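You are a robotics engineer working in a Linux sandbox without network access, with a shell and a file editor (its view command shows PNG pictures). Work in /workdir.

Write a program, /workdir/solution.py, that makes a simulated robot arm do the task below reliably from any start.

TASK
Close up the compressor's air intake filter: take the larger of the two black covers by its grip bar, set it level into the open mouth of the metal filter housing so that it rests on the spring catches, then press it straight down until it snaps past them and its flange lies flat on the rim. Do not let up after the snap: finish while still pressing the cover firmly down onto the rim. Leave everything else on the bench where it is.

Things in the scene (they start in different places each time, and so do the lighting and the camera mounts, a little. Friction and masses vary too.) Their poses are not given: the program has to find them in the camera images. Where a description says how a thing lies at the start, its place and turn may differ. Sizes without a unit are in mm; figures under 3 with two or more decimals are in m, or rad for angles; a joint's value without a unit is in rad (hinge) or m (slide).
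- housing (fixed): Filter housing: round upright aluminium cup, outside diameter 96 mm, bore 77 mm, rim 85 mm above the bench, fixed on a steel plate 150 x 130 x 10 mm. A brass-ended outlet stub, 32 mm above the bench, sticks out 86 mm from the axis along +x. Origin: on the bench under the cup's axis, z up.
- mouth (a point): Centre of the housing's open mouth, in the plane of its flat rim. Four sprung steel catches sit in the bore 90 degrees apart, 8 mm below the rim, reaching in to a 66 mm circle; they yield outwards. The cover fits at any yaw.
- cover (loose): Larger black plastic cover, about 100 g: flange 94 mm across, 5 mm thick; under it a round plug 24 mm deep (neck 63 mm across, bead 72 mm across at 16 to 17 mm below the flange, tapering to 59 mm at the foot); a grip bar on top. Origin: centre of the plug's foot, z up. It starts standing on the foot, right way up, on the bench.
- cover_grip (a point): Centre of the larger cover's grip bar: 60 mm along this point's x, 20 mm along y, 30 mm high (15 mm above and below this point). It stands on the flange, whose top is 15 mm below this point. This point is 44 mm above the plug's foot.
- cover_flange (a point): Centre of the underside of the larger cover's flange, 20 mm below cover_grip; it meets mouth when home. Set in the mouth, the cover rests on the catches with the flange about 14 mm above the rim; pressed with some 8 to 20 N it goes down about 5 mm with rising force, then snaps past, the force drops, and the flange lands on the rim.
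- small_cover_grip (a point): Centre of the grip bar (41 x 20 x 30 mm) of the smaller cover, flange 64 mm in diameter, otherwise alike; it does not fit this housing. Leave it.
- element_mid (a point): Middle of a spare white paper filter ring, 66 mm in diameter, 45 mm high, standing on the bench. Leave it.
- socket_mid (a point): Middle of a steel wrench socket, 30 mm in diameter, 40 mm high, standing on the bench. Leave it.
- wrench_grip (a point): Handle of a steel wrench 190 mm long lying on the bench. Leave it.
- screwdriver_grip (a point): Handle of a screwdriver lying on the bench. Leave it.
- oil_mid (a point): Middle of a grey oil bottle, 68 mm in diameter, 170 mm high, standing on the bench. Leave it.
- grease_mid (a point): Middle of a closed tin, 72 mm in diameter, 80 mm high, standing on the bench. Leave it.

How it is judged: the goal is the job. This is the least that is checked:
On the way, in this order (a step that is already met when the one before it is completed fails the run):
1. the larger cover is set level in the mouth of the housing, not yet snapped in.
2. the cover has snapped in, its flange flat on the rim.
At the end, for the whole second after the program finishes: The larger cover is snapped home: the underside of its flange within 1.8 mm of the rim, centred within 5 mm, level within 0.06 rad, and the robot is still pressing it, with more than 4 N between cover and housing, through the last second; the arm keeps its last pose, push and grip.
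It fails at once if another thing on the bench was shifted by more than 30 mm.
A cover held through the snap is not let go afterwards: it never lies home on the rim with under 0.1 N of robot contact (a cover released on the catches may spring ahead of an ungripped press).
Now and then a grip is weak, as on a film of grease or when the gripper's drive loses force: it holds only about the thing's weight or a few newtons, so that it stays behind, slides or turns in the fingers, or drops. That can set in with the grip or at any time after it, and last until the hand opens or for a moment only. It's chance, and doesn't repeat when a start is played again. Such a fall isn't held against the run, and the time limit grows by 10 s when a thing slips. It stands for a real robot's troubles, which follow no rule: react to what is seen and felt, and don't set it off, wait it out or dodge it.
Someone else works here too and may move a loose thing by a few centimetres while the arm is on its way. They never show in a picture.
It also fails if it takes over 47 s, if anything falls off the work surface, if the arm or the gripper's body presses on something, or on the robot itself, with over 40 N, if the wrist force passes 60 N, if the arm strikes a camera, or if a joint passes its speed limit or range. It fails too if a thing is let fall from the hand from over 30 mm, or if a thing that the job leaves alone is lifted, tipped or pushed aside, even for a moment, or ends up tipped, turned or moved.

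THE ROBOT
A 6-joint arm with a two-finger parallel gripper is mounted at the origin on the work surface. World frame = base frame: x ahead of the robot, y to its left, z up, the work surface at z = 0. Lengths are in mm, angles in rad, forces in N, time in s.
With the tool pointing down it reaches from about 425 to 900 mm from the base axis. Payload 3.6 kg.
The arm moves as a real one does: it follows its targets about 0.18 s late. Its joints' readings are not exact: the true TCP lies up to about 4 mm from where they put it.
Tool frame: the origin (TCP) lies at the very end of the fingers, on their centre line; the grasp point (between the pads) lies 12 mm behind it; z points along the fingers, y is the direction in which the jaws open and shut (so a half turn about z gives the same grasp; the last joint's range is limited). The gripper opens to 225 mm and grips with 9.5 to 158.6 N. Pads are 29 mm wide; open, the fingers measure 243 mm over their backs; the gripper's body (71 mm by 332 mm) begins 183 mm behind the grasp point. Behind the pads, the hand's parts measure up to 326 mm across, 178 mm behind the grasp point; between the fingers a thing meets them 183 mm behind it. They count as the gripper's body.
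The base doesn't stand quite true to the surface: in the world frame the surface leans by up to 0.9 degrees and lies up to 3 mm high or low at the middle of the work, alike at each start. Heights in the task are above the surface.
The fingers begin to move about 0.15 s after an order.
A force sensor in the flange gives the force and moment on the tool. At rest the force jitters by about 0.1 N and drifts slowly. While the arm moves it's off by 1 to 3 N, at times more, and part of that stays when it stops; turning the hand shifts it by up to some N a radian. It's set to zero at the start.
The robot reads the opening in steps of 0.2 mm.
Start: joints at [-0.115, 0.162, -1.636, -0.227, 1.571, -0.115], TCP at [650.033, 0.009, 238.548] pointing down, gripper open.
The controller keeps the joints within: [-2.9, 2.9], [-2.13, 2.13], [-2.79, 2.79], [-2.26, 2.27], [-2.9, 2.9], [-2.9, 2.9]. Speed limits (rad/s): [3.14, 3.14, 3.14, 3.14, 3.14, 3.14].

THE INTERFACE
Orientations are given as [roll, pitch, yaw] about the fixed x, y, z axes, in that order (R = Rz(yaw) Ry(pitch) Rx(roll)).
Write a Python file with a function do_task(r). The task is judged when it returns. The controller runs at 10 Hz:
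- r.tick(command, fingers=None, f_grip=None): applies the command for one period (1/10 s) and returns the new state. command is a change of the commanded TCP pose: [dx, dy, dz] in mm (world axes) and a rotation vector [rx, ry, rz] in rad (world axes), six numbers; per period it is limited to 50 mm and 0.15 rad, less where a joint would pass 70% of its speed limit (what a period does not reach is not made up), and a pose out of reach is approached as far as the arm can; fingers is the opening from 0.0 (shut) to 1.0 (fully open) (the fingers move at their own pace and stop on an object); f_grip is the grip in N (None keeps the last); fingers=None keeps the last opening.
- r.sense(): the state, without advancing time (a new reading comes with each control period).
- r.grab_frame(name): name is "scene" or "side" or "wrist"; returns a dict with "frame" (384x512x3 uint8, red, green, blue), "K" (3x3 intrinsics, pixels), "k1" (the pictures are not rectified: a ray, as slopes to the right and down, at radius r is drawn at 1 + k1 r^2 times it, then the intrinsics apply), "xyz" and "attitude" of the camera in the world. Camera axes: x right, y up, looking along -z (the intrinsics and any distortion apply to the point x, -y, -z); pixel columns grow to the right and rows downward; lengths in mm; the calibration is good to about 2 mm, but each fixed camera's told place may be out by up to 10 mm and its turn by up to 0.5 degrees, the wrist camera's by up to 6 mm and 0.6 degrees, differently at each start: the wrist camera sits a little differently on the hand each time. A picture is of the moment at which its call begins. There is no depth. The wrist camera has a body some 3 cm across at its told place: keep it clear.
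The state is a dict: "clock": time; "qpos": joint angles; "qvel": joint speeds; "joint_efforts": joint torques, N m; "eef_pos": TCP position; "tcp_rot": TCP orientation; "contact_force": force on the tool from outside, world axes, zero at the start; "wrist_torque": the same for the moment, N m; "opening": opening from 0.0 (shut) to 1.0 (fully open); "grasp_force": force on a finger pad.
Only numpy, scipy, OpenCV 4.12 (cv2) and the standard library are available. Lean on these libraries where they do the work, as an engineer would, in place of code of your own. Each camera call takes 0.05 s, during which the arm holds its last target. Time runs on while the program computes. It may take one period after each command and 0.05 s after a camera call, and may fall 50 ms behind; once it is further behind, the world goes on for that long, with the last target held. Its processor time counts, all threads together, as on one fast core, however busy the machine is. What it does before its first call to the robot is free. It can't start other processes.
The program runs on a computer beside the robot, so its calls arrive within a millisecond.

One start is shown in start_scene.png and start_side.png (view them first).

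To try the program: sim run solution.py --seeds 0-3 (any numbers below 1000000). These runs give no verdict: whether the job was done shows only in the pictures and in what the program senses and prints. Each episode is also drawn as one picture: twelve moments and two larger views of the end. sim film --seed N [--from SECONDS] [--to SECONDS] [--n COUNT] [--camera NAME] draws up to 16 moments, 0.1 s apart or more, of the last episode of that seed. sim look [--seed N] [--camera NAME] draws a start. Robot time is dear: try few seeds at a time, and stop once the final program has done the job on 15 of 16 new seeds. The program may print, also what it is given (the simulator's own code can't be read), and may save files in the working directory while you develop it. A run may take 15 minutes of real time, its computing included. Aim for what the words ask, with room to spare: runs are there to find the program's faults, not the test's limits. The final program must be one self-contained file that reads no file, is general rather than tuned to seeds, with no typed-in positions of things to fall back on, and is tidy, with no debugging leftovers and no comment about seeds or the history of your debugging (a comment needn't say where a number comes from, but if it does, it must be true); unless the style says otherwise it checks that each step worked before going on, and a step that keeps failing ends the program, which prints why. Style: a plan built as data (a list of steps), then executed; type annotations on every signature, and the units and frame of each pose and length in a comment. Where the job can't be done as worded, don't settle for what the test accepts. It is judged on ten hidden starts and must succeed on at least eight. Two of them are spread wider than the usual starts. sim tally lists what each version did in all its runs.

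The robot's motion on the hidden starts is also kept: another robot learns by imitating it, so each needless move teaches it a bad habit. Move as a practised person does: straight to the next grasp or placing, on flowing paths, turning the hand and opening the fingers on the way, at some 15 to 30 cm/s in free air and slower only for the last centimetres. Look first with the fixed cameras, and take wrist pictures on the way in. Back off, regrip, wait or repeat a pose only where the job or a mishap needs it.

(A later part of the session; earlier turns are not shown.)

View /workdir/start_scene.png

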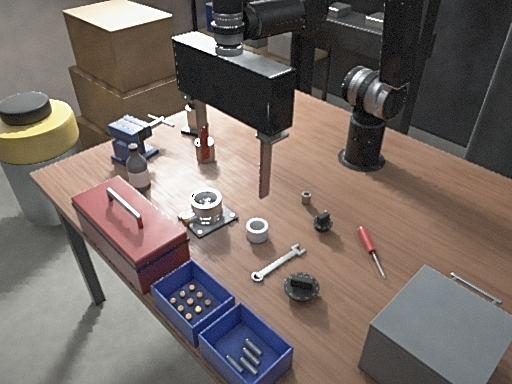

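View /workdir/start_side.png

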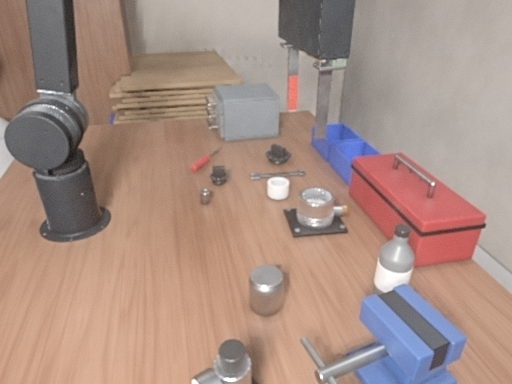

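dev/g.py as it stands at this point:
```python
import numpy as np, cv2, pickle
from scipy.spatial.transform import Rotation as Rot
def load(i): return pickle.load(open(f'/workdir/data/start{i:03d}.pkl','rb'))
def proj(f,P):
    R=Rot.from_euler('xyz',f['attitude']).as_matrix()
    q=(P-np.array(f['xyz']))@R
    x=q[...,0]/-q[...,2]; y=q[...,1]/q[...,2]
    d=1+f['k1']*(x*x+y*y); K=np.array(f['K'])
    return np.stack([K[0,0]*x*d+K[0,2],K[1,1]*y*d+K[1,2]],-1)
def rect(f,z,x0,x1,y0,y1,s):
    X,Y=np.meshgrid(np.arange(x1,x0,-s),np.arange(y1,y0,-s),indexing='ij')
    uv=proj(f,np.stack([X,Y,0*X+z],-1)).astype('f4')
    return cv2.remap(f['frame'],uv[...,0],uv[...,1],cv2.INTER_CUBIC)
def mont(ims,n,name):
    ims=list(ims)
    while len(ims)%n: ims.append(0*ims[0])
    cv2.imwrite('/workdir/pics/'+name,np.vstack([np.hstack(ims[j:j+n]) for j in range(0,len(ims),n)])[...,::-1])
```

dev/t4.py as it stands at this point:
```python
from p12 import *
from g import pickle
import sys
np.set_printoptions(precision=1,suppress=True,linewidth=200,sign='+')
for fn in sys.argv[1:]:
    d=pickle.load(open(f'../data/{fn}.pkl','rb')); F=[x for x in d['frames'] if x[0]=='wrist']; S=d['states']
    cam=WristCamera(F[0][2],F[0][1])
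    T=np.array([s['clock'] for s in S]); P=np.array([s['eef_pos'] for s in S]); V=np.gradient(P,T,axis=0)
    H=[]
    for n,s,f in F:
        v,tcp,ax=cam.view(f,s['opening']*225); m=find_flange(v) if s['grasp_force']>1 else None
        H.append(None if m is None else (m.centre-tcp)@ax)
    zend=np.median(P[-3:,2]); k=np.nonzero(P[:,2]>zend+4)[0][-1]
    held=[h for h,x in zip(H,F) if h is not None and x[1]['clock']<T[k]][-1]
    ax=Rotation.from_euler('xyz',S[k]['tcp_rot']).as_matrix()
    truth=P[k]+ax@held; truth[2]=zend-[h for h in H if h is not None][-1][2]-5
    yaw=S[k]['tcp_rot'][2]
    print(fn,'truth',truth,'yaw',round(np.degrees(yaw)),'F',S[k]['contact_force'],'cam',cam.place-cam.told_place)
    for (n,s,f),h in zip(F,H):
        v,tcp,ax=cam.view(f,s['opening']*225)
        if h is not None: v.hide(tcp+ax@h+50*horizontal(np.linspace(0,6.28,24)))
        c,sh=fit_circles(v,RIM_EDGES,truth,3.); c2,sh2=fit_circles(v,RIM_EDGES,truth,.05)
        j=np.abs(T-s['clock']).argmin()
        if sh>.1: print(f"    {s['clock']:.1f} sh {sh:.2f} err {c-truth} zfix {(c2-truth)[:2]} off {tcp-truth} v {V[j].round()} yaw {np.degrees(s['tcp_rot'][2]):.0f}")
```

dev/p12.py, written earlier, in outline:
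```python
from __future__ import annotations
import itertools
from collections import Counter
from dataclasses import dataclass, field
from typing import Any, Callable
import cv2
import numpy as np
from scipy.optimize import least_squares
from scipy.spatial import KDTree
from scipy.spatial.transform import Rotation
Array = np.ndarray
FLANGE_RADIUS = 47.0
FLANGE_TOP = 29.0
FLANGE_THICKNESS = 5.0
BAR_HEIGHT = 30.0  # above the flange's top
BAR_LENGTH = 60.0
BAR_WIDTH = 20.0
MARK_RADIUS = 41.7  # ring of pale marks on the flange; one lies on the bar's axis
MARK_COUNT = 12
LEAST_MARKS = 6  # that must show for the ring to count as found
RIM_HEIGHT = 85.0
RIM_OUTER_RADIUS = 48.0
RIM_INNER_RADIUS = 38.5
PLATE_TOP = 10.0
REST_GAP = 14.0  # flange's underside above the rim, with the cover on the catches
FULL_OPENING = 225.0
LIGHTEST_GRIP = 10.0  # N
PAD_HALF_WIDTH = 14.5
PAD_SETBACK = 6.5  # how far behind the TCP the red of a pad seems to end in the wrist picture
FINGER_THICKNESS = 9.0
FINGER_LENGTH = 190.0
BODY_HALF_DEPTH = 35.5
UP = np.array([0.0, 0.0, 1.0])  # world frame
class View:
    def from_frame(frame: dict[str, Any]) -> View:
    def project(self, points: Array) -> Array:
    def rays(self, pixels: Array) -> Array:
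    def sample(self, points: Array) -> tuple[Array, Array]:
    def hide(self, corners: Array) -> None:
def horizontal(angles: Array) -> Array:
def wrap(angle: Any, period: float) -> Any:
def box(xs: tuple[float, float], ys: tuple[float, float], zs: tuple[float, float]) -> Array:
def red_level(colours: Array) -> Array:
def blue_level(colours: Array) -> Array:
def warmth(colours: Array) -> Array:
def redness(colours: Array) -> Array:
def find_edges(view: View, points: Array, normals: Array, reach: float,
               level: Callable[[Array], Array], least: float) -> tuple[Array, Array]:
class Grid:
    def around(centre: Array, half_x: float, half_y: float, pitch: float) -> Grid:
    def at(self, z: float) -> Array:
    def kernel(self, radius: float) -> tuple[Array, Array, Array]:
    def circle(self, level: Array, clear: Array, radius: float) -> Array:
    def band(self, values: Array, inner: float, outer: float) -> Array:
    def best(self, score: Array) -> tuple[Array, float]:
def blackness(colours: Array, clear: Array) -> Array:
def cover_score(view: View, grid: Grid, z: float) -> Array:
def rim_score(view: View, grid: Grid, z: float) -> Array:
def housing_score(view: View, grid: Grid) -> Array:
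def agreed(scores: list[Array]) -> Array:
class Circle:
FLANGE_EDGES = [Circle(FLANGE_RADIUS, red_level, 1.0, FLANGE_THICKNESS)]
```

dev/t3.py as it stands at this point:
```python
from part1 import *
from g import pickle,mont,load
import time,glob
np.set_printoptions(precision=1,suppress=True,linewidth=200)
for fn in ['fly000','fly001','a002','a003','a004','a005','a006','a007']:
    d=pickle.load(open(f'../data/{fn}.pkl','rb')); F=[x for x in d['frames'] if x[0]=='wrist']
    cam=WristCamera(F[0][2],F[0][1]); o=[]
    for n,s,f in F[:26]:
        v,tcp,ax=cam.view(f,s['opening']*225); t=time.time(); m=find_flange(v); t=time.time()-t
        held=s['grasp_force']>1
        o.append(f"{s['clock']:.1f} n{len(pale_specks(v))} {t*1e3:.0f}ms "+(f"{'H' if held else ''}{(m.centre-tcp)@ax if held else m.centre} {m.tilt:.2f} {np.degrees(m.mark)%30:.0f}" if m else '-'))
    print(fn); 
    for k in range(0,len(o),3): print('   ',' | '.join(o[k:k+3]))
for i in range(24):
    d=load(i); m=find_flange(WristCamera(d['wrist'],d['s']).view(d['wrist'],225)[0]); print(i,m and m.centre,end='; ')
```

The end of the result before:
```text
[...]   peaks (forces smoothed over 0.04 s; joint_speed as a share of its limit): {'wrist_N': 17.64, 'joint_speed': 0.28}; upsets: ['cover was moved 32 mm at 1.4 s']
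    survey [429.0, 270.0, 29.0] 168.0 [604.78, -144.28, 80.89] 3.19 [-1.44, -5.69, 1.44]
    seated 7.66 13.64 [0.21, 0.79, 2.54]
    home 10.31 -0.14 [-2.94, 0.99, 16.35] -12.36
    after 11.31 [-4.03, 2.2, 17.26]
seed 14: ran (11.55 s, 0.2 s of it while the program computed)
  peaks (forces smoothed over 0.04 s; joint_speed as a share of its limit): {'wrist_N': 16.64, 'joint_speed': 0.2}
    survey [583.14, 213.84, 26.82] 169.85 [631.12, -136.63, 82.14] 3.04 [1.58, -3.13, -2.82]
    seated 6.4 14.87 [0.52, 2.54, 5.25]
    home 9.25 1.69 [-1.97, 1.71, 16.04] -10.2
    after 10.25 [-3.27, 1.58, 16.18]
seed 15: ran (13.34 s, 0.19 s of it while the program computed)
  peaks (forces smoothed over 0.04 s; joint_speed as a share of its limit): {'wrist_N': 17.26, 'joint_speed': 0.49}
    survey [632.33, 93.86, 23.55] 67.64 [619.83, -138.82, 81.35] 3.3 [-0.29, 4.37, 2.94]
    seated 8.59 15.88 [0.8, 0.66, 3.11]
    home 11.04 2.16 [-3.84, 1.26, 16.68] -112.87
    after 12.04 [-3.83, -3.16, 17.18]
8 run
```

```bash
cd /workdir/dev; for s in 9 15; do sed -n "/^seed $s:/,/ID /p" ../log.txt | grep -v 'printed\|choose' | cut -c1-110 | (if [ $s = 9 ]; then tail -48; else grep -v push; fi); done
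cat > prof.py <<'E'
from g import *
import sys
ims=[]
for fn in sys.argv[1:]:
    S=pickle.load(open(f'../data/{fn}.pkl','rb'))['states']
    T=np.array([s['clock'] for s in S]); P=np.array([s['eef_pos'] for s in S]); v=np.linalg.norm(np.diff(P,axis=0),axis=1)/np.diff(T)
    im=np.full((300,1000,3),255,'u1')
    def pl(x,y,c): cv2.polylines(im,[np.c_[x,y].round().astype('i4')],False,c,1,cv2.LINE_AA)
    for k in (100,200,300): pl([0,700],[290-k*.8]*2,(220,220,220))
    for k in range(20): pl([k*40]*2,[0,300],(235,235,235))
    pl(T[1:]*40,290-v*.8,(0,0,255)); pl(T*40,290-P[:,2]*.8,(0,150,0)); pl(T*40,290-np.array([s['contact_force'][2] for s in S])*4,(255,0,0)); pl(T*40,150-np.array([s['tcp_rot'][2] for s in S])*50,(200,0,200))
    pl(820-P[:,1]*.5,290-P[:,2]*.5,(0,0,0)); pl(820-P[:,1]*.5,150-(P[:,0]-380)*.5,(120,120,120)); cv2.putText(im,fn,(5,15),0,.5,(0,0,0))
    ims.append(im)
mont(ims,2,'a.png')
E
python3 prof.py a008 a009 a010 a011 a012 a013 a014 a015
```

View /workdir/pics/a.png

```text
    held 4.86 [0.03, -0.84, 6.7] 0.02 19.89 49.89 50.0
    mouth 4.86 0.95 [519.56, -127.01, 82.39] 0.71 84.11
    -- lower 5.06
    -- seat 5.76
      push 5.86 22.34 [-0.83, 0.19, -1.53] [-0.5, -0.05, -0.0]
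      push 5.96 21.67 [-0.69, 0.18, -2.73] [-0.56, -0.24, 0.45]
      push 6.06 20.68 [-0.61, 0.17, -2.37] [-0.4, 0.04, 0.51]
      push 6.16 19.59 [-0.45, 0.1, -2.26] [-0.44, 0.08, 0.28]
      push 6.26 18.59 [-0.4, 0.1, -2.37] [-0.13, 0.16, 0.38]
      push 6.36 17.53 [-0.36, 0.07, -2.3] [-0.59, 0.12, 0.49]
      push 6.46 16.5 [-0.33, 0.08, -2.31] [-0.16, -0.26, 0.46]
      push 6.56 15.41 [-0.27, 0.05, -2.27] [-0.32, 1.51, 0.56]
      push 6.66 14.34 [-0.25, -0.0, -2.28] [-0.8, 2.63, 2.18]
      push 6.76 13.46 [-0.39, 0.03, -2.3] [-1.37, 3.66, 3.64]
    held 6.81 [0.18, -0.88, 4.61] 0.04 19.89 22.23 50.0
    seated 6.81 15.55 [-1.37, 3.66, 3.64]
    -- press 6.81
      push 6.91 14.22 [-0.35, 0.02, -2.07] [-1.61, 3.3, 3.76] 3.4
      push 7.01 13.35 [-0.37, 0.03, -2.53] [-1.98, 3.42, 3.95] 3.4
      push 7.11 12.25 [-0.36, 0.04, -2.31] [-1.23, 3.09, 3.42] 3.4
      push 7.21 11.25 [-0.32, 0.02, -1.19] [-1.31, 2.89, 3.67] 2.2
      push 7.31 10.76 [-0.37, 0.03, -1.72] [-2.27, 3.65, 5.21] 2.2
      push 7.41 10.25 [-0.46, 0.06, -1.69] [-3.09, 5.29, 7.85] 2.2
      push 7.51 9.85 [-0.68, 0.18, -1.8] [-3.95, 7.44, 10.45] 2.2
      push 7.61 9.47 [-0.94, 0.35, -2.07] [-4.72, 7.44, 12.84] 2.45
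      push 7.71 9.08 [-1.2, 0.54, -2.3] [-4.69, 8.11, 14.02] 2.7
      push 7.81 8.75 [-1.5, 0.83, -2.63] [-5.77, 8.18, 17.0] 2.95
      push 7.91 8.47 [-1.9, 1.02, -2.92] [-6.04, 9.0, 19.69] 3.2
      push 8.01 8.25 [-2.33, 1.3, -3.23] [-5.72, 9.32, 21.59] 3.45
      push 8.11 7.92 [-2.54, 1.61, -3.37] [-5.65, 9.26, 22.29] 3.7
      push 8.21 7.49 [-2.6, 1.93, -3.52] [-2.72, 6.2, 17.95] 3.95
      push 8.31 6.72 [-2.31, 2.03, -3.43] [-0.62, 1.8, 14.17] 4.2
      push 8.41 6.2 [-2.25, 2.0, -3.69] [-1.95, 1.77, 15.11] 4.2
      push 8.51 5.25 [-1.88, 1.85, -3.25] [-2.11, -0.55, 9.49] 4.2
      push 8.61 2.88 [-0.04, 1.15, -1.83] [-0.72, 1.17, -0.89] 4.2
      push 8.71 1.97 [0.05, 1.13, -1.29] [-0.73, 0.18, -0.3] 2.2
      push 8.81 1.24 [0.15, 1.1, -1.48] [-0.99, 0.04, 0.08] 2.2
      push 8.91 0.58 [0.1, 1.02, -1.53] [0.08, -0.88, -1.31] 2.2
      push 9.01 -0.09 [-0.01, 0.79, -1.53] [-0.24, -1.33, -2.41] 2.2
      push 9.11 -0.58 [-0.21, 0.65, -1.71] [-2.29, -1.1, 2.49] 2.2
      push 9.21 -0.77 [-0.59, 0.77, -2.01] [-5.14, -0.42, 11.44] 2.2
      push 9.31 -0.84 [-0.97, 0.9, -2.13] [-7.78, 0.58, 17.13] 2.2
      push 9.41 -0.94 [-1.2, 0.96, -2.1] [-7.6, 1.06, 18.06] 2.2
    held 9.46 [-1.34, -0.84, -0.05] 0.07 19.89 50.32 50.0
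    home 9.46 3.72 [-7.6, 1.06, 18.06] 20.2
    The cover is home and is being held down.
    after 10.46 [-7.22, 2.11, 17.81]
    ID 466034
seed 15: ran (13.34 s, 0.19 s of it while the program computed)
  peaks (forces smoothed over 0.04 s; joint_speed as a share of its limit): {'wrist_N': 17.26, 'joint_speed': 
    -- survey 0.0
    mouth 0.26 0.98 [619.83, -138.82, 81.35] 0.69 142.04
    cover 0.34 True [632.33, 93.86, 23.55] [0.0, 0.0, 1.0] 69.0 2.24 67.64
    survey [632.33, 93.86, 23.55] 67.64 [619.83, -138.82, 81.35] 3.3 [-0.29, 4.37, 2.94]
    -- reach 0.34
    cover 0.69 True [633.02, 93.92, 24.56] [0.0, 0.0, 1.0] 66.0 1.86 67.62
    cover 1.04 True [634.17, 95.48, 24.13] [0.0, 0.0, 1.0] 66.0 1.73 66.82
    cover 1.39 True [635.91, 96.51, 23.7] [0.0, 0.0, 1.0] 66.0 2.0 66.7
    cover 1.74 True [637.7, 96.48, 23.68] [0.0, 0.0, 1.0] 66.0 2.47 66.72
    cover 2.09 True [639.62, 95.74, 23.22] [0.0, 0.0, 1.0] 66.0 3.05 66.61
    cover 2.44 True [640.74, 93.65, 23.13] [0.0, 0.0, 1.0] 66.0 3.12 67.13
    -- grip 2.74
    -- carry 3.34
    held 3.69 [2.01, -0.73, 3.59] 0.03 19.89 49.85 50.0
    held 4.04 [2.04, -0.75, 3.57] 0.04 19.89 49.85 50.0
    held 4.39 [0.94, -0.82, 6.02] 0.05 19.89 50.0 50.0
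    mouth 4.39 1.08 [626.61, -140.74, 81.09] 0.51 152.53
    held 4.64 [0.93, -0.8, 5.87] 0.06 19.89 50.0 50.0
    mouth 4.64 1.11 [626.11, -142.18, 81.32] 0.51 85.55
    -- lower 4.84
    -- seat 5.54
    held 8.59 [0.93, -0.74, 6.04] 0.04 19.89 50.0 50.0
    seated 8.59 15.88 [0.8, 0.66, 3.11]
    -- press 8.59
    held 11.04 [0.89, -0.82, 6.29] 0.07 19.89 50.02 50.0
    home 11.04 2.16 [-3.84, 1.26, 16.68] -112.87
    The cover is home and is being held down.
    after 12.04 [-3.83, -3.16, 17.18]
    ID 3b8c2b
```

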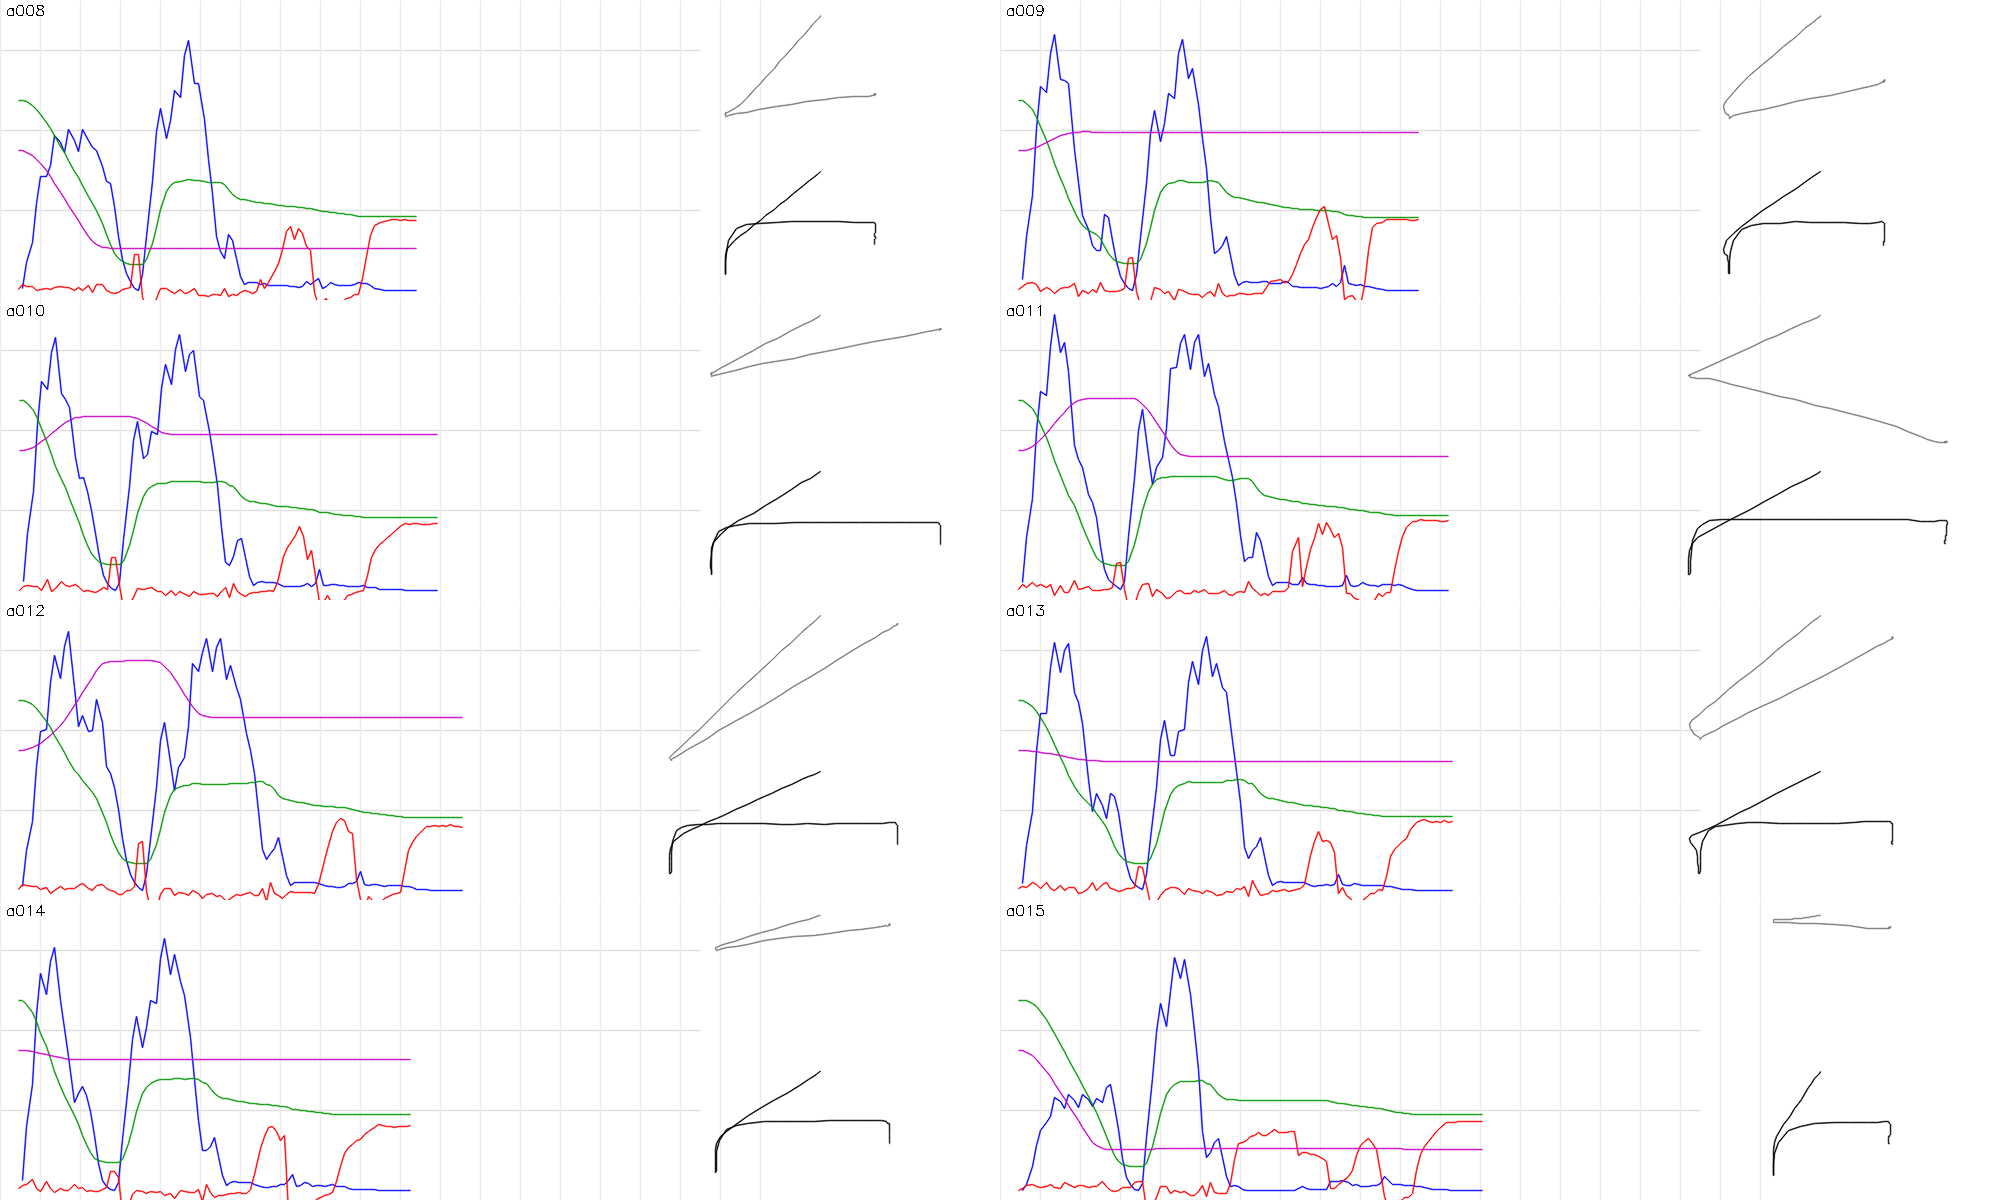

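```bash
cd /workdir/dev; sed -n "/^seed 15:/,/ID /p" ../log.txt | grep push | head -34| cut -c1-100; cat part1.py part2.py > p12.py; python3 t4.py a015 a011 a008| grep -v '^    [012]\.'; cat > t5.py <<'E'
from p12 import *
from g import pickle,mont
ims=[]
for fn,ts in (('a015',(4.0,4.35,4.6,11)),('a009',(4.8,6.75,9.4,9.4))):
    d=pickle.load(open(f'../data/{fn}.pkl','rb')); F=[x for x in d['frames'] if x[0]=='wrist']
    cam=WristCamera(F[0][2],F[0][1])
    for t in ts:
        n,s,f=min(F,key=lambda x:abs(x[1]['clock']-t)); v,tcp,ax=cam.view(f,s['opening']*225); m=find_flange(v)
        im=cv2.resize(f['frame'][110:290,150:330],None,fx=3,fy=3,interpolation=cv2.INTER_CUBIC)
        for p in pale_specks(v): cv2.circle(im,tuple((((p-[150,110])+.5)*3).astype(int).tolist()),9,(0,255,0))
        cv2.putText(im,f'{fn} {t} {np.round(m.normal@ax,3)[:2]} {np.round((m.centre-tcp)@ax,1)}',(5,20),0,.55,(255,255,0),2); ims.append(im)
mont(ims,4,'a.png')
E
python3 t5.py
```

View /workdir/pics/a.png

```text
      push 5.64 22.12 [-0.58, -0.0, -1.63] [0.13, 0.52, 0.07]
      push 5.74 21.57 [-0.69, 0.04, -2.85] [0.09, 1.6, 2.48]
      push 5.84 21.06 [-1.08, 0.08, -2.63] [-0.34, 5.83, 8.51]
      push 5.94 20.83 [-1.5, 0.17, -2.33] [-1.4, 7.89, 12.64]
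      push 6.04 20.73 [-1.67, 0.33, -2.04] [-1.21, 8.64, 12.92]
      push 6.14 20.72 [-1.73, 0.6, -2.09] [-1.14, 8.6, 13.34]
      push 6.24 20.69 [-1.76, 0.87, -2.04] [-1.29, 8.56, 14.44]
      push 6.34 20.67 [-1.8, 1.13, -1.94] [-0.92, 8.72, 14.5]
      push 6.44 20.64 [-1.83, 1.4, -1.92] [-0.76, 8.63, 15.3]
      push 6.54 20.61 [-1.86, 1.63, -1.84] [0.29, 8.23, 14.51]
      push 6.64 20.61 [-1.85, 1.87, -1.94] [0.62, 8.38, 14.7]
      push 6.74 20.57 [-1.83, 2.12, -1.89] [0.37, 8.43, 15.33]
      push 6.84 20.57 [-1.83, 2.38, -1.87] [0.43, 8.7, 16.1]
      push 6.94 20.55 [-1.81, 2.63, -1.77] [0.85, 8.58, 15.24]
      push 7.04 20.51 [-1.77, 2.87, -1.84] [1.55, 8.36, 15.29]
      push 7.14 20.52 [-1.71, 3.12, -1.87] [2.15, 8.49, 15.38]
      push 7.24 20.51 [-1.63, 3.38, -1.85] [2.27, 8.18, 15.7]
      push 7.34 20.48 [-1.54, 3.62, -1.8] [2.18, 8.14, 15.68]
      push 7.44 20.41 [-1.46, 3.68, -1.77] [0.71, 5.82, 9.55]
      push 7.54 20.19 [-1.25, 3.47, -2.22] [2.81, 5.65, 10.3]
      push 7.64 20.01 [-1.14, 3.4, -2.2] [1.39, 5.44, 10.47]
      push 7.74 19.93 [-1.14, 3.38, -2.27] [1.34, 4.9, 9.96]
      push 7.84 19.85 [-1.12, 3.34, -2.33] [1.34, 5.01, 9.75]
      push 7.94 19.8 [-1.11, 3.36, -2.37] [0.74, 4.65, 9.28]
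      push 8.04 19.76 [-1.11, 3.35, -2.44] [1.31, 4.54, 8.89]
      push 8.14 19.7 [-1.08, 3.34, -2.45] [1.41, 4.34, 8.15]
      push 8.24 18.8 [-0.57, 2.97, -1.68] [2.25, 4.8, 1.4]
      push 8.34 17.91 [-0.09, 2.59, -2.38] [2.02, 2.65, 1.44]
      push 8.44 16.96 [-0.09, 1.96, -2.31] [0.93, 0.55, 2.36]
      push 8.54 16.04 [-0.31, 1.15, -2.24] [0.8, 0.66, 3.11]
      push 8.69 14.71 [-0.56, 0.25, -2.24] [1.36, 1.06, 4.33] 3.4
      push 8.79 14.17 [-0.89, 0.11, -2.85] [2.49, 0.9, 5.82] 3.4
      push 8.89 13.45 [-1.11, 0.13, -2.68] [1.0, 1.09, 9.51] 3.4
      push 8.99 12.97 [-1.37, 0.24, -2.92] [-0.08, 1.19, 12.17] 3.4
a015 truth [+625.  -137.5  +83.4] yaw -113 F [+4.3 -7.3 -4.6] cam [-0.3 +4.4 +2.9]
    4.3 sh 0.54 err [+1.6 -3.3 -2. ] zfix [+1.4 -2.8] off [  +8.5 +149.1  +49.6] v [  -2. -277.  +44.] yaw -113
    4.6 sh 0.48 err [-0.9 -2.  +5.1] zfix [+1.  -2.8] off [ +5.2 +80.7 +53.4] v [ -28. -270.   -2.] yaw -113
a011 truth [+395.4 -247.3  +81.9] yaw -7 F [+5.  -1.2 -4.4] cam [+4.2 -5.  -3.1]
    4.6 sh 0.13 err [+0.6 -7.2 -0.1] zfix [+0.6 -7.1] off [ +85.9 +297.5  +60.4] v [ -74. -293.   +0.] yaw -6
    5.0 sh 0.56 err [+0.1 -5.7 +0.8] zfix [-0.3 -6.2] off [ +60.3 +196.3  +60.5] v [ -74. -290.   +0.] yaw -7
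    5.2 sh 0.60 err [+0.8 -4.4 +1.7] zfix [+0.1 -5.4] off [ +43.1 +130.   +60.5] v [ -71. -258.   -0.] yaw -7
    5.5 sh 0.60 err [+0.3 -4.1 +0.4] zfix [+0.1 -4.2] off [+23.5 +73.5 +59.2] v [ -81. -196.  -14.] yaw -7
a008 truth [+491.6 -110.2  +82.2] yaw -112 F [ +5.9 +15.7  -3.6] cam [+0.9 -0.5 +0.1]
    4.4 sh 0.28 err [-0.6 -2.1 +0.3] zfix [-0.6 -2.2] off [ -30.6 +233.3  +52.7] v [ +43. -241.  +25.] yaw -112
    4.7 sh 0.92 err [+0.3 -1.6 -1.1] zfix [+0.1 -1.4] off [ -13.7 +138.   +56.5] v [ +46. -287.   +8.] yaw -112
    5.0 sh 0.62 err [+0.3 -0.6 +0.5] zfix [+0.4 -0.6] off [ -5.8 +73.9 +54.9] v [ +24. -239.   -8.] yaw -112
```

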